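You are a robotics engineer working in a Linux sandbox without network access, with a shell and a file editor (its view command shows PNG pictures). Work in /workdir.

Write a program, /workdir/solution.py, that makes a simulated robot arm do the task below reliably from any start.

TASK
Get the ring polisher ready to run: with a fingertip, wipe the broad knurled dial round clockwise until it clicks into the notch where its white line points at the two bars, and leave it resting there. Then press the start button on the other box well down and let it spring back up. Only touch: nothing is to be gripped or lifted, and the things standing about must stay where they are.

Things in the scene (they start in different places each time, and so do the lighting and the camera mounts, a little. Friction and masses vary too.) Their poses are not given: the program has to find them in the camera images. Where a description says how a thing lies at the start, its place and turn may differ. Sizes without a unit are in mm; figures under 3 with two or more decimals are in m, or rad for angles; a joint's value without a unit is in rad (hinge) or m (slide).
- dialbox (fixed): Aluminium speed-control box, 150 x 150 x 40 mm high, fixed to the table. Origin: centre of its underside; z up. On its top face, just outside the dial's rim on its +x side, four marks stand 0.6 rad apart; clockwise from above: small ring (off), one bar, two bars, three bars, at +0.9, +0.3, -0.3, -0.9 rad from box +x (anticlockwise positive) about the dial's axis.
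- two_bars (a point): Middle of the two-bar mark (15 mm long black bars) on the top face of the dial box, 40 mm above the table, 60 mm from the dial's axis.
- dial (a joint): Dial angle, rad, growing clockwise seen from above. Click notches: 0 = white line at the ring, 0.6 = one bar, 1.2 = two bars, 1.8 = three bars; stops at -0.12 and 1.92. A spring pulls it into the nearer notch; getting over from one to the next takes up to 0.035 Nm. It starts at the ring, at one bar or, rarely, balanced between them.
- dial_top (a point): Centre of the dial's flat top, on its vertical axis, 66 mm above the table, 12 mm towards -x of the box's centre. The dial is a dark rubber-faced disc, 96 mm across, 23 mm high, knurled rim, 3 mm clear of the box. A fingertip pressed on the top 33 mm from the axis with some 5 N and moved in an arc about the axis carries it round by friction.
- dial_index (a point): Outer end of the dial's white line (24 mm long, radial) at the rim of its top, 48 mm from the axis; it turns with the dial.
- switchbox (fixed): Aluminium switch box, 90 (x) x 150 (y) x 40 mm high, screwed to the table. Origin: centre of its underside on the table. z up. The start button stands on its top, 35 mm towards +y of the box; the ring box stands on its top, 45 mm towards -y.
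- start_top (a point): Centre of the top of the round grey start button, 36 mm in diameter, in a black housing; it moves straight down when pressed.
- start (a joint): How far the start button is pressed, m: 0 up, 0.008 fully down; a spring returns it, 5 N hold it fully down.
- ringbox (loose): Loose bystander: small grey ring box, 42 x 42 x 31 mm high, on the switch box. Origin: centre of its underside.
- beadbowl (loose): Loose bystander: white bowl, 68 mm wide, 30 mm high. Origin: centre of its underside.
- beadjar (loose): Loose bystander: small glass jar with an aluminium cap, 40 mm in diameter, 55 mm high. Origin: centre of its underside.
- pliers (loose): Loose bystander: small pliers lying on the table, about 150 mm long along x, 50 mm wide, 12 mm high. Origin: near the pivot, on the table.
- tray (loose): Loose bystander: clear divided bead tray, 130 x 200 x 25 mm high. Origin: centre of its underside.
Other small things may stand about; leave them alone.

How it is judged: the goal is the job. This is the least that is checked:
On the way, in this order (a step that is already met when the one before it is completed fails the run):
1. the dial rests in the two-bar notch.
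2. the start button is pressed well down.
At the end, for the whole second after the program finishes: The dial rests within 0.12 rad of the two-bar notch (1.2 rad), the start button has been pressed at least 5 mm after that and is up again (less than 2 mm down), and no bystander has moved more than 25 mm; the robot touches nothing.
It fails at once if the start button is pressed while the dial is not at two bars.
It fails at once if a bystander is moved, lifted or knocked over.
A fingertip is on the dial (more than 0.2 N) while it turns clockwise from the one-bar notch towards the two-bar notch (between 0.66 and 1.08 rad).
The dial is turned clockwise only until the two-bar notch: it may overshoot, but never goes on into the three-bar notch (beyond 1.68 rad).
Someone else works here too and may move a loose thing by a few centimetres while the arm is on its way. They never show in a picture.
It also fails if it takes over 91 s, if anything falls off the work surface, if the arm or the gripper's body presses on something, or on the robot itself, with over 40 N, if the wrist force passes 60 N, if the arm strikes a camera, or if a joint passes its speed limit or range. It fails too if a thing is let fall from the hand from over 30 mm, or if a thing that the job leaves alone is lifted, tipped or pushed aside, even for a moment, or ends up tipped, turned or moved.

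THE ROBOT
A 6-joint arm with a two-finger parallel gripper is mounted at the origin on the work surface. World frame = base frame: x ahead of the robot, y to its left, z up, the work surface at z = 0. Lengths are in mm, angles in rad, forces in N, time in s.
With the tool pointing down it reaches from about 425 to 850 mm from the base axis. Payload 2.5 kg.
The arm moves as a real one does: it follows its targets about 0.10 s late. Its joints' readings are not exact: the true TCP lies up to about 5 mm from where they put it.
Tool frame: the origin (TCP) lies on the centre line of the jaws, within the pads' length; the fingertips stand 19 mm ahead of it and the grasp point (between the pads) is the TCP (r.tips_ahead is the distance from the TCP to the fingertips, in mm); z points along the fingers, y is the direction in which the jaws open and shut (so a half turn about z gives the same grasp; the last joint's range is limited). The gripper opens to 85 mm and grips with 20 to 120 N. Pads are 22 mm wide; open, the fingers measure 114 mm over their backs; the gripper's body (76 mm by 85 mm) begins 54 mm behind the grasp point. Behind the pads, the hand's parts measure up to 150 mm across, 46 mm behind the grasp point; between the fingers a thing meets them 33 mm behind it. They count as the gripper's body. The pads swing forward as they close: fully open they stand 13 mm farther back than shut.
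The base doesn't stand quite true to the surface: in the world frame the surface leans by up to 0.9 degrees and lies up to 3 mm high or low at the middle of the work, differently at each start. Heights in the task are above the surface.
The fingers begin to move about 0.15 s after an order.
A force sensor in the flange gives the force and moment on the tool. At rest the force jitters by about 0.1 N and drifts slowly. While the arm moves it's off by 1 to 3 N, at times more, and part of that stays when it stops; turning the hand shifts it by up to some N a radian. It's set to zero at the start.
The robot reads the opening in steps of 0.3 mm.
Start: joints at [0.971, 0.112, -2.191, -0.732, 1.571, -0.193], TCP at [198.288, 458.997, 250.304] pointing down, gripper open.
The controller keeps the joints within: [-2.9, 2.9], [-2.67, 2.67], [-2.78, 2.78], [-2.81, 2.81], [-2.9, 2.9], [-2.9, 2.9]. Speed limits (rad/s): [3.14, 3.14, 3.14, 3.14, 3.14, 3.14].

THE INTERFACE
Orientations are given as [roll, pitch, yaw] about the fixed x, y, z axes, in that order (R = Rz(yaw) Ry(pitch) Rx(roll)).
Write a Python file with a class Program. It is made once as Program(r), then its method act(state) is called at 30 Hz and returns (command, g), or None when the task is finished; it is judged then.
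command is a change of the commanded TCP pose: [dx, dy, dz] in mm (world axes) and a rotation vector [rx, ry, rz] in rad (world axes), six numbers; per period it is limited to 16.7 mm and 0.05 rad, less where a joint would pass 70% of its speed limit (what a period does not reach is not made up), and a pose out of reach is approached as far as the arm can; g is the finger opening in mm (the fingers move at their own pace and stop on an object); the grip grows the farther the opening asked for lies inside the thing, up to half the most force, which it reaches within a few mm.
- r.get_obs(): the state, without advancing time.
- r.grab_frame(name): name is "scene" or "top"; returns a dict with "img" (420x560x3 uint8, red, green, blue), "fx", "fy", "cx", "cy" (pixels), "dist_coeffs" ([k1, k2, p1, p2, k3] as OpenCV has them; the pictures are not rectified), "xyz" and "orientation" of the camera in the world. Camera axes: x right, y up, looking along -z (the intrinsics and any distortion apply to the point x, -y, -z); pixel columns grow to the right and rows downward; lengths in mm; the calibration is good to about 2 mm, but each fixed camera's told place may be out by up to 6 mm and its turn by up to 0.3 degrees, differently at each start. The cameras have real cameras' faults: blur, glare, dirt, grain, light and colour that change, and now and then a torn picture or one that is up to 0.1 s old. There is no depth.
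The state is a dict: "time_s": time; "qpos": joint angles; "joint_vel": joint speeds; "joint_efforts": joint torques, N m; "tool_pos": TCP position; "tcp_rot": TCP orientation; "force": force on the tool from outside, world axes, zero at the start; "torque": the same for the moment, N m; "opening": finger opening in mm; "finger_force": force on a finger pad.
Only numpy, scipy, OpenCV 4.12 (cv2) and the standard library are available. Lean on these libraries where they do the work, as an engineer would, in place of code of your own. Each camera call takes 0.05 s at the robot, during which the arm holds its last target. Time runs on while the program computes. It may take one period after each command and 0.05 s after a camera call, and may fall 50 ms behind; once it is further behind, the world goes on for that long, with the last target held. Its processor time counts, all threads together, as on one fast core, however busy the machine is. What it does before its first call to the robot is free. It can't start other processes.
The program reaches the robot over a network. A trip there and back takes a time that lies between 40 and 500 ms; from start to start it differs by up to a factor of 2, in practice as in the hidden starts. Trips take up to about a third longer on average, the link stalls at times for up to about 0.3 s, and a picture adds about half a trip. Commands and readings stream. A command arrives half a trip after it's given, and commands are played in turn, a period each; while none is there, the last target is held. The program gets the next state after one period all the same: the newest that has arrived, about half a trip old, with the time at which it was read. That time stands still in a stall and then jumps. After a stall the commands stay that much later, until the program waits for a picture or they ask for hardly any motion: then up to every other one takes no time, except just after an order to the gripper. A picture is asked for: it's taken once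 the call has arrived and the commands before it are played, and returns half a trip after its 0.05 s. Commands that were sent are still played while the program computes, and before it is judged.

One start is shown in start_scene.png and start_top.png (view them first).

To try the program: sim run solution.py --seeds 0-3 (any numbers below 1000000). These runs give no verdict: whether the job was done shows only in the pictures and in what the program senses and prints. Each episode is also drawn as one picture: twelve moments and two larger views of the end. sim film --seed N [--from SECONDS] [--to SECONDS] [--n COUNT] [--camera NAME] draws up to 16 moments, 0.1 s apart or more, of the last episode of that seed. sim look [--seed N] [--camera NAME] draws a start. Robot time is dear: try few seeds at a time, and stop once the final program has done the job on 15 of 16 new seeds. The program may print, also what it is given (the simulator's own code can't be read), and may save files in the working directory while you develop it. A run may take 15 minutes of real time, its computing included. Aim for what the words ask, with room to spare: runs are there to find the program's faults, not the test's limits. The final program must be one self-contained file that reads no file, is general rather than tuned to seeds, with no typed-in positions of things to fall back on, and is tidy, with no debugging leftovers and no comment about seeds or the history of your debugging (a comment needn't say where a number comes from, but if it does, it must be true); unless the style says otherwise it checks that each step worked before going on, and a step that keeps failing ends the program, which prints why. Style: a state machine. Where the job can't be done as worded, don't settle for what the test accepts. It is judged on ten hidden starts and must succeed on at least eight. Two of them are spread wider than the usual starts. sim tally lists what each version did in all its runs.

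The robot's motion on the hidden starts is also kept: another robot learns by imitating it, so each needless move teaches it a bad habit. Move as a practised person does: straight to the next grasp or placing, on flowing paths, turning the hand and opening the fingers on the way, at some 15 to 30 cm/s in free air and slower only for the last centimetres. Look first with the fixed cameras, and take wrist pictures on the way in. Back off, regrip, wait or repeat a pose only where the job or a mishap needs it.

View /workdir/start_scene.png

View /workdir/start_top.png

```bash
cd /workdir; ls -la; sim --help; sim run --help; sim look --help; sim film --help; nproc; python3 -c "import numpy, scipy, cv2; print(numpy.__version__, scipy.__version__, cv2.__version__)"
```

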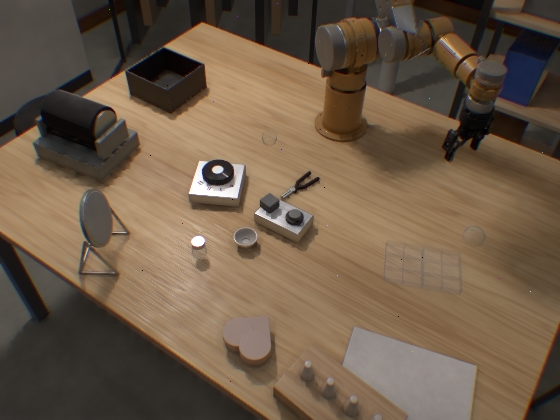

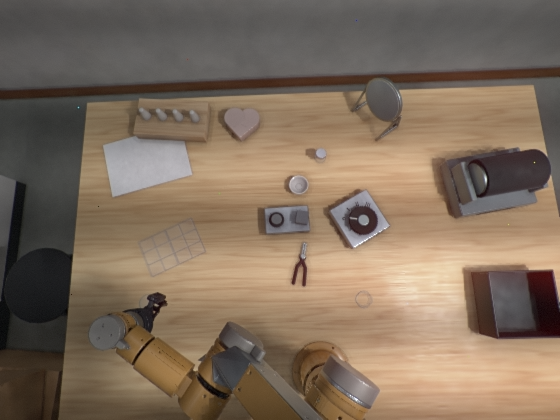

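```text
total 552
drwxr-xr-x  3 agent agent   4096 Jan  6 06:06 .
drwxr-xr-x 23 root  root    4096 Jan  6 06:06 ..
drwxr-xr-x  2 agent agent   4096 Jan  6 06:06 pics
-rw-r--r--  1 agent agent 282657 Jan  1  1970 start_scene.png
-rw-r--r--  1 agent agent 265387 Jan  1  1970 start_top.png
usage: sim [-h] {run,look,film,tally} ...

positional arguments:
  {run,look,film,tally}

options:
  -h, --help            show this help message and exit
usage: sim run [-h] [--seeds SEEDS] [--film] program

positional arguments:
  program

options:
  -h, --help     show this help message and exit
  --seeds SEEDS
  --film
usage: sim look [-h] [--seed SEED] [--camera CAMERA]

options:
  -h, --help       show this help message and exit
  --seed SEED
  --camera CAMERA
usage: sim film [-h] [--seed SEED] [--from START] [--to STOP] [--n N]
                [--camera CAMERA]

options:
  -h, --help       show this help message and exit
  --seed SEED
  --from START
  --to STOP
  --n N
  --camera CAMERA
4
2.3.5 1.16.1 4.12.0
```

```bash
cd /workdir; mkdir -p dev data; cat > dev/grab.py <<'E'
import numpy as np, pickle, time
class Program:
    def __init__(s,r):
        s.r=r; s.n=0
    def act(s,st):
        r=s.r
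        print(st, r.tips_ahead, [a for a in dir(r) if not a.startswith('_')])
        fr=[]
        for n in ['top','scene']*3:
            f=r.grab_frame(n); f['name']=n; fr.append(f); print(n, r.get_obs()['time_s'])
        print({k:v for k,v in fr[0].items() if k!='img'});print({k:v for k,v in fr[1].items() if k!='img'})
        pickle.dump(fr,open('data/f_%d.pkl'%int(abs(fr[0]['xyz'][0]*1000)),'wb'))
        return None
E
sim run dev/grab.py --seeds 0-1; ls data pics; sim look --seed 2; sim look --seed 2 --camera top
python3 -c "
import cv2,numpy as np
a=cv2.imread('start_top.png')[160:280,240:410];b=cv2.imread('start_scene.png')[140:260,170:340]
cv2.imwrite('dev/z.png',cv2.resize(np.vstack([a,b]),None,fx=6,fy=6,interpolation=cv2.INTER_CUBIC))"
```

View /workdir/dev/z.png

```text
seed 0: ran (5.06 s)
  peaks (forces smoothed over 0.04 s; joint_speed as a share of its limit): {'wrist_N': 0.28, 'joint_speed': 0.0}
  printed:
    {'time_s': 0.0, 'qpos': array([ 0.97049272,  0.11651813, -2.19812078, -0.72720889,  1.57080471,
           -0.19251565]), 'joint_vel': array([ 0.00059368, -0.00451933,  0.00589942, -0.00496622, -0.00058453,
           -0.00016175]), 'joint_efforts': array([-1.25052224e-01, -2.59371957e+01,  1.96363764e+01, -5.72836245e+00,
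           -1.83423172e-03,  2.36633610e-03]), 'tool_pos': array([195.86960987, 455.46034583, 243.64763592]), 'tcp_rot': array([-3.13840164,  0.01632477,  1.16303435]), 'force': array([0., 0., 0.]), 'torque': array([-5.21134265e-05, -7.33252560e-04,  4.43552099e-04]), 'finger_force': 0.0, 'opening': 85.56} 19.0 ['IKError', 'get_obs', 'grab_frame', 'tips_ahead']
    top 0.425
    scene 1.1
    top 1.6667
    scene 2.3167
    top 2.8833
    scene 3.5583
    {'fx': 344.3475, 'fy': 343.9275, 'cx': 276.805, 'cy': 211.69625, 'dist_coeffs': array([-0.05248,  0.06424,  0.00052,  0.00041, -0.0226 ]), 'xyz': array([ 276.82867518,   99.19839706, 1184.38825534]), 'orientation': array([ 0.22700783,  0.01060668, -1.59489531]), 'name': 'top'}
    {'fx': 539.5833333333334, 'fy': 539.5833333333334, 'cx': 279.5, 'cy': 209.5, 'dist_coeffs': array([0., 0., 0., 0., 0.]), 'xyz': array([1340.52976332,  646.80612709, 1214.82236501]), 'orientation': array([ 0.70314769, -0.01492386,  2.15489164]), 'name': 'scene'}
seed 1: ran (4.35 s)
  peaks (forces smoothed over 0.04 s; joint_speed as a share of its limit): {'wrist_N': 0.04, 'joint_speed': 0.0}
  printed:
    {'time_s': 0.0, 'qpos': array([ 0.9705907 ,  0.1115273 , -2.19807589, -0.7272097 ,  1.57082446,
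           -0.19249637]), 'joint_vel': array([ 0.00017201, -0.00010007, -0.00061218,  0.00030087,  0.0013406 ,
            0.00053222]), 'joint_efforts': array([-3.40865477e-01, -3.00957367e+01,  1.97213783e+01, -5.78300068e+00,
           -1.37213866e-04,  5.51150313e-03]), 'tool_pos': array([196.02656329, 455.78153143, 246.09667816]), 'tcp_rot': array([-3.13934629,  0.01137757,  1.16309969]), 'force': array([0., 0., 0.]), 'torque': array([0.00849881, 0.00566555, 0.00320245]), 'finger_force': 0.0, 'opening': 85.56} 19.0 ['IKError', 'get_obs', 'grab_frame', 'tips_ahead']
    top 0.35
    scene 0.8583
    top 1.35
    scene 1.8333
    top 2.3833
    scene 2.8917
    {'fx': 344.3475, 'fy': 343.9275, 'cx': 276.805, 'cy': 211.69625, 'dist_coeffs': array([-0.05248,  0.06424,  0.00052,  0.00041, -0.0226 ]), 'xyz': array([ 273.10061398,  120.33179034, 1206.5830015 ]), 'orientation': array([ 0.22163036,  0.00743545, -1.6097291 ]), 'name': 'top'}
    {'fx': 539.5833333333334, 'fy': 539.5833333333334, 'cx': 279.5, 'cy': 209.5, 'dist_coeffs': array([0., 0., 0., 0., 0.]), 'xyz': array([1357.88359555,  634.21773923, 1160.28648907]), 'orientation': array([ 0.72444041, -0.01126406,  2.12883028]), 'name': 'scene'}
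2 run
data:
f_273100.pkl
f_276828.pkl

pics:
picture: /workdir/pics/look_1.png
picture: /workdir/pics/look_2.png
```

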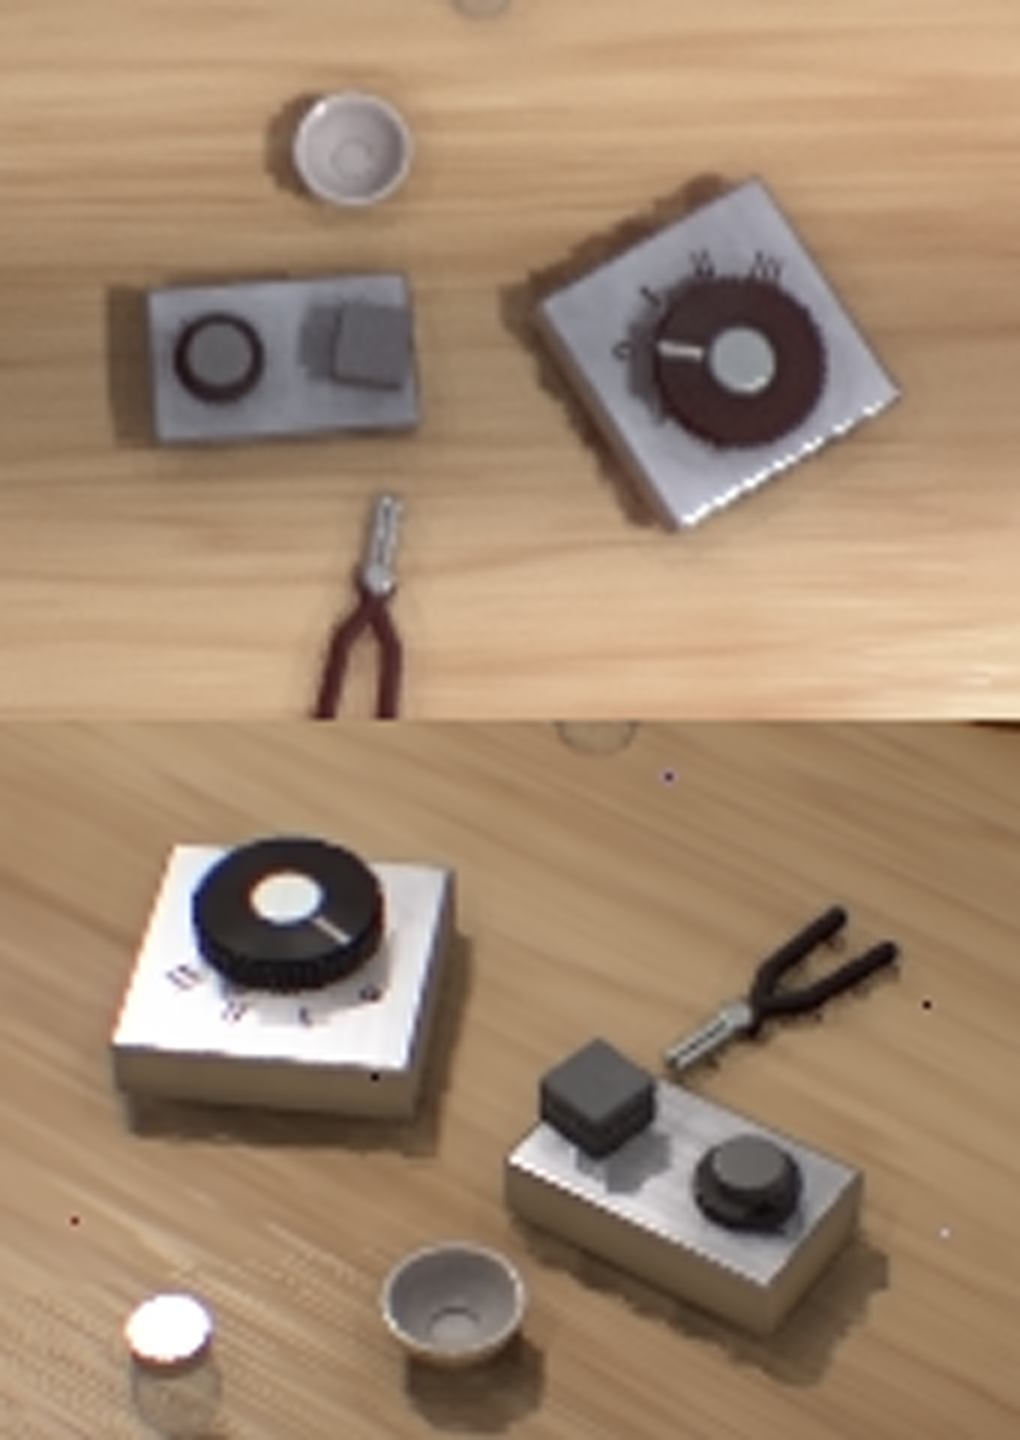

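```bash
cd /workdir; mkdir -p looks; for s in $(seq 0 23); do for c in top scene; do p=$(sim look --seed $s --camera $c | sed 's/picture: //'); cp $p looks/${c}_$s.png; done; done; python3 -c "
import cv2,numpy as np
print(cv2.imread('looks/top_0.png').shape)
for c in ['top','scene']:
  im=[cv2.imread(f'looks/{c}_{i}.png') for i in range(12)]
  cv2.imwrite(f'dev/m_{c}.png',np.vstack([np.hstack(im[i*3:i*3+3]) for i in range(4)]))
"
```

View /workdir/dev/m_top.png

View /workdir/dev/m_scene.png

```text
(420, 560, 3)
```

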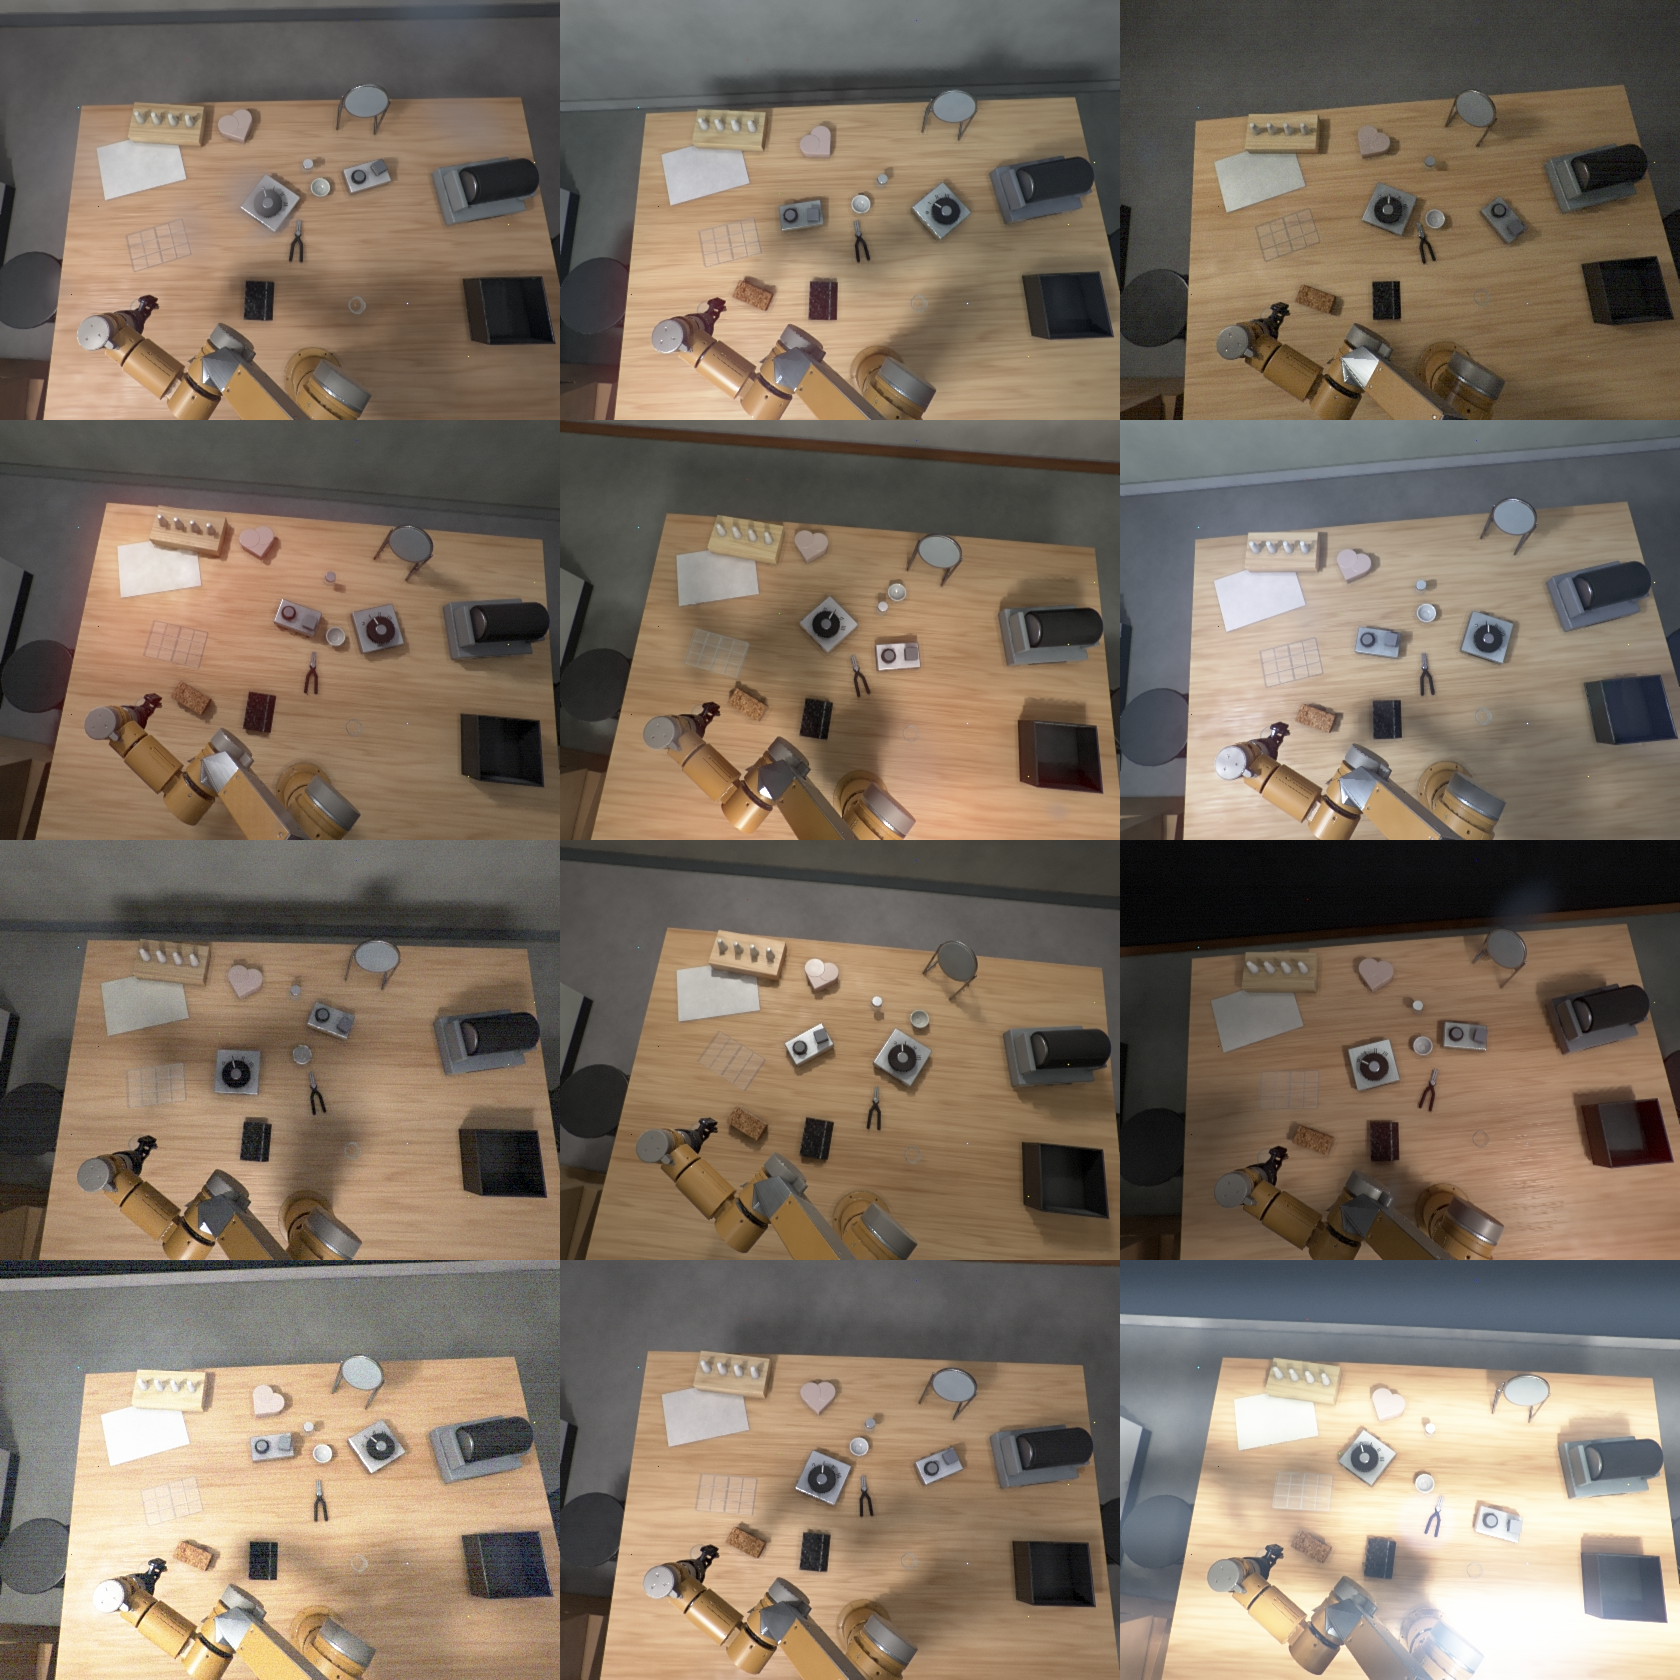

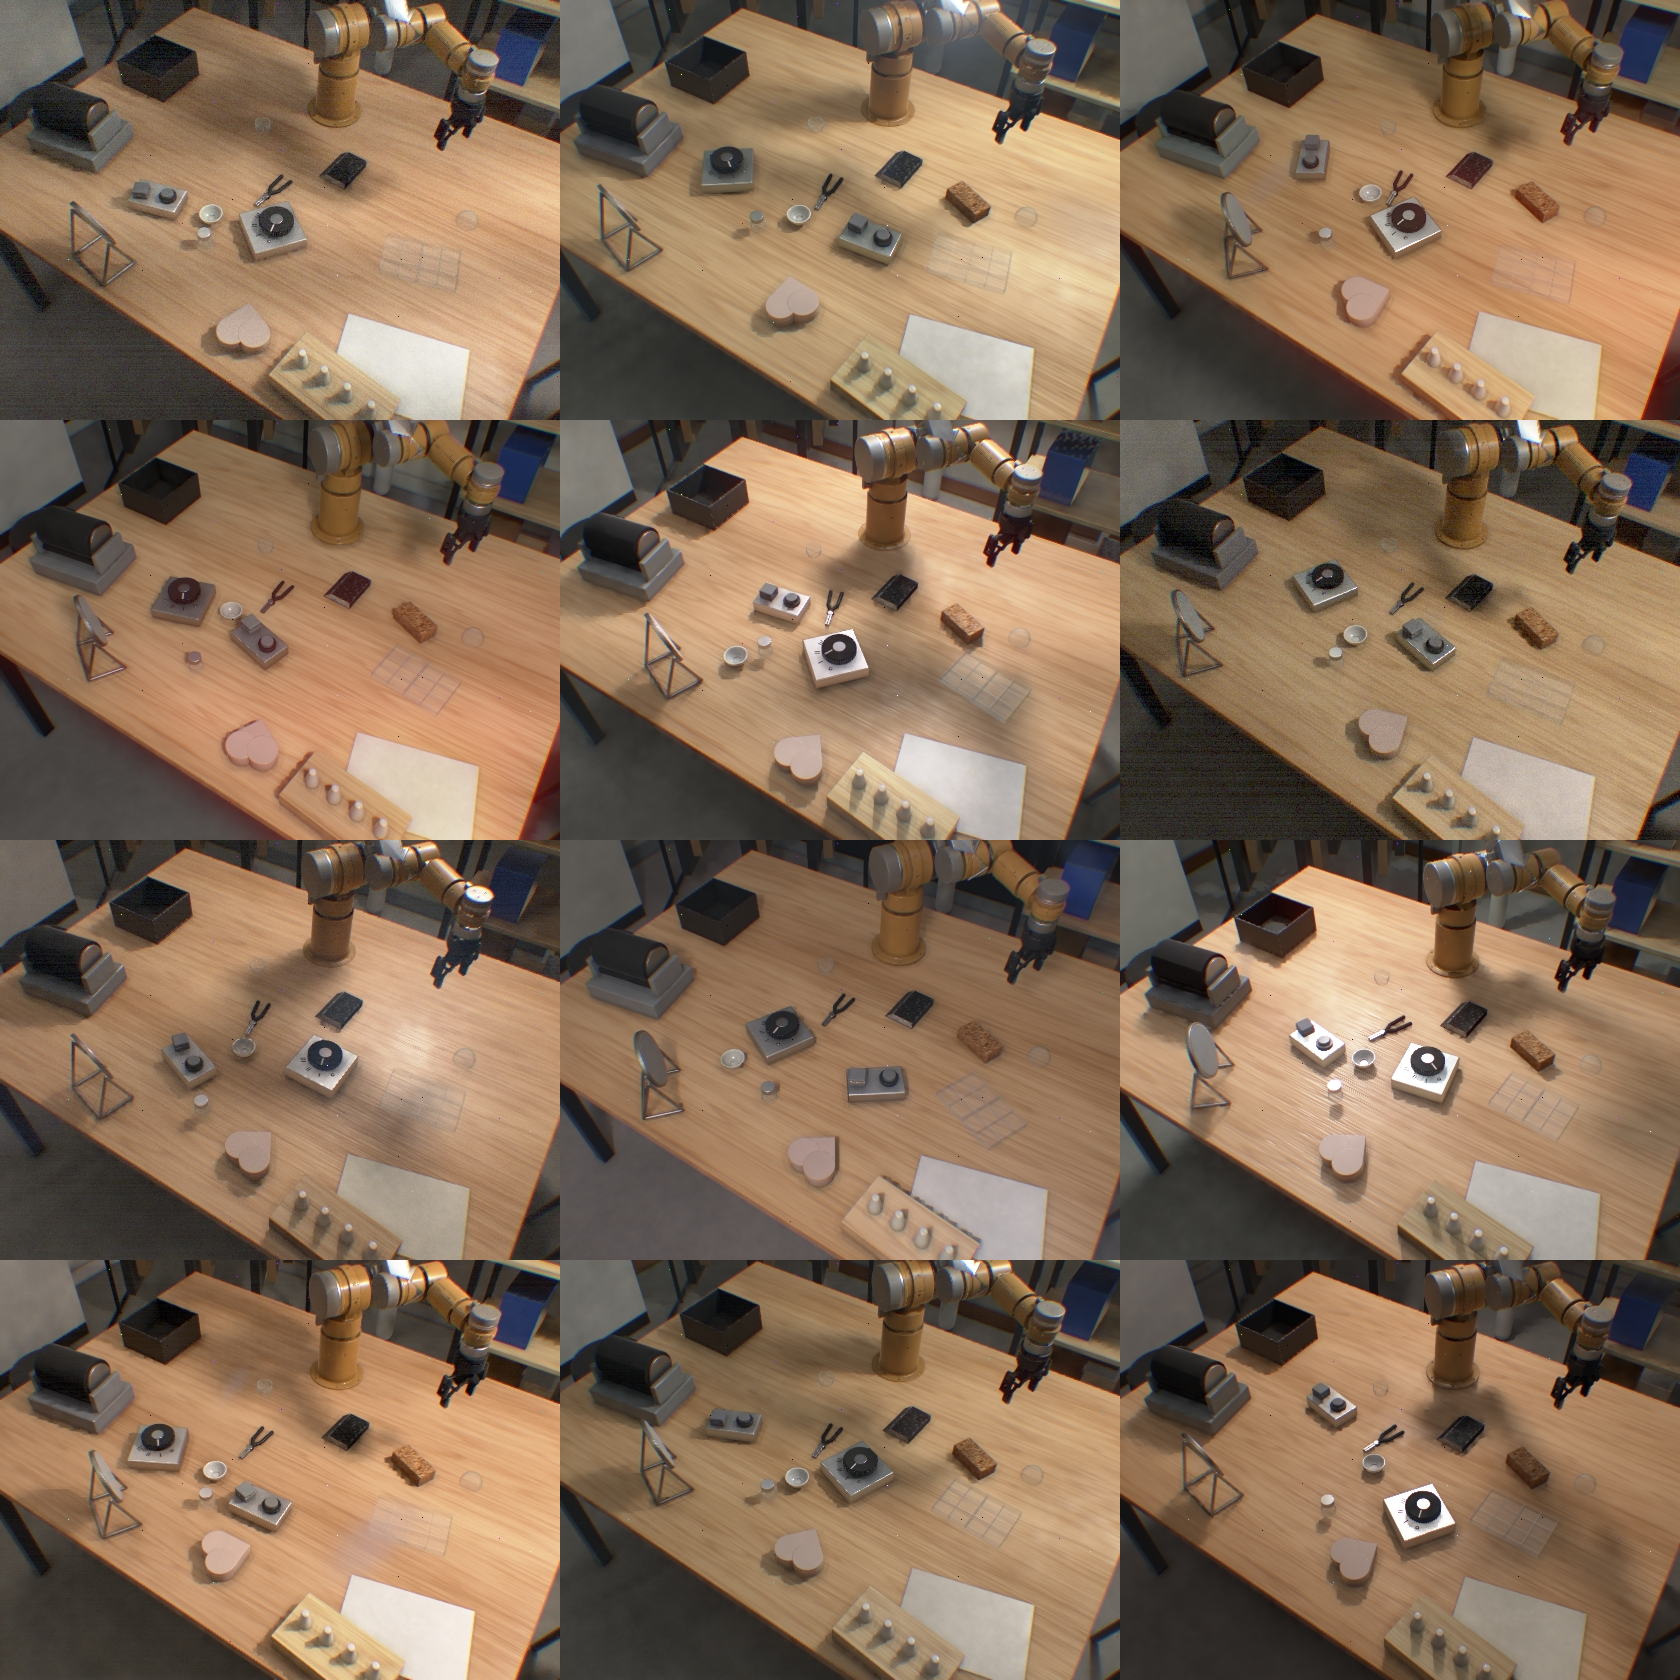

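```bash
cd /workdir; cat > dev/grab.py <<'E'
import numpy as np, pickle
class Program:
    def __init__(s,r):
        s.r=r
    def act(s,st):
        r=s.r; fr=[]
        for n in ['top','scene']:
            f=r.grab_frame(n); f['name']=n; fr.append(f)
        fn='data/f_%d.pkl'%int(abs(fr[0]['xyz'][0]*1000))
        pickle.dump(fr,open(fn,'wb')); print(fn)
        return None
E
mv data/f_276828.pkl data/s0.pkl; mv data/f_273100.pkl data/s1.pkl
sim run dev/grab.py --seeds 2-15 > dev/o.txt; python3 - <<'E'
import re,os
t=open('dev/o.txt').read()
for s,tt,f in re.findall(r'seed (\d+): ran \((.*?)\).*?(data/f_\d+.pkl)',t,re.S): os.rename(f,f'data/s{s}.pkl'); print(s,tt)
E
cat > dev/ortho.py <<'E'
import numpy as np, cv2, pickle
from scipy.spatial.transform import Rotation as Rot
def proj(f,P):
    R=Rot.from_euler('xyz',f['orientation']).as_matrix()
    q=(P-f['xyz'])@R
    x=q[...,0]/-q[...,2]; y=-q[...,1]/-q[...,2]
    k1,k2,p1,p2,k3=f['dist_coeffs']; r2=x*x+y*y; d=1+r2*(k1+r2*(k2+r2*k3))
    return np.stack([f['fx']*(x*d+2*p1*x*y+p2*(r2+2*x*x))+f['cx'],f['fy']*(y*d+p1*(r2+2*y*y)+2*p2*x*y)+f['cy']],-1)
def ortho(f,z,x0,x1,y0,y1,s):
    X,Y=np.meshgrid(np.arange(x0,x1,s),np.arange(y1,y0,-s))
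    uv=proj(f,np.stack([X,Y,X*0+z],-1)).astype(np.float32)
    return cv2.remap(f['img'],uv[...,0],uv[...,1],cv2.INTER_CUBIC)
if __name__=='__main__':
    rows=[]
    for s in [1,4,8,11]:
        fr=pickle.load(open(f'data/s{s}.pkl','rb'))
        rows.append(np.vstack([ortho(f,66,350,850,-400,400,1.) for f in fr[:2]]))
    cv2.imwrite('dev/z.png',np.hstack(rows)[...,::-1])
E
python3 dev/ortho.py
```

View /workdir/dev/z.png

```text
2 3.01 s
3 2.98 s
4 2.75 s
5 3.0 s
6 3.01 s
7 2.33 s
8 3.17 s
9 3.16 s
10 2.82 s
11 2.59 s
12 2.34 s
13 2.88 s
14 2.68 s
15 2.28 s
```

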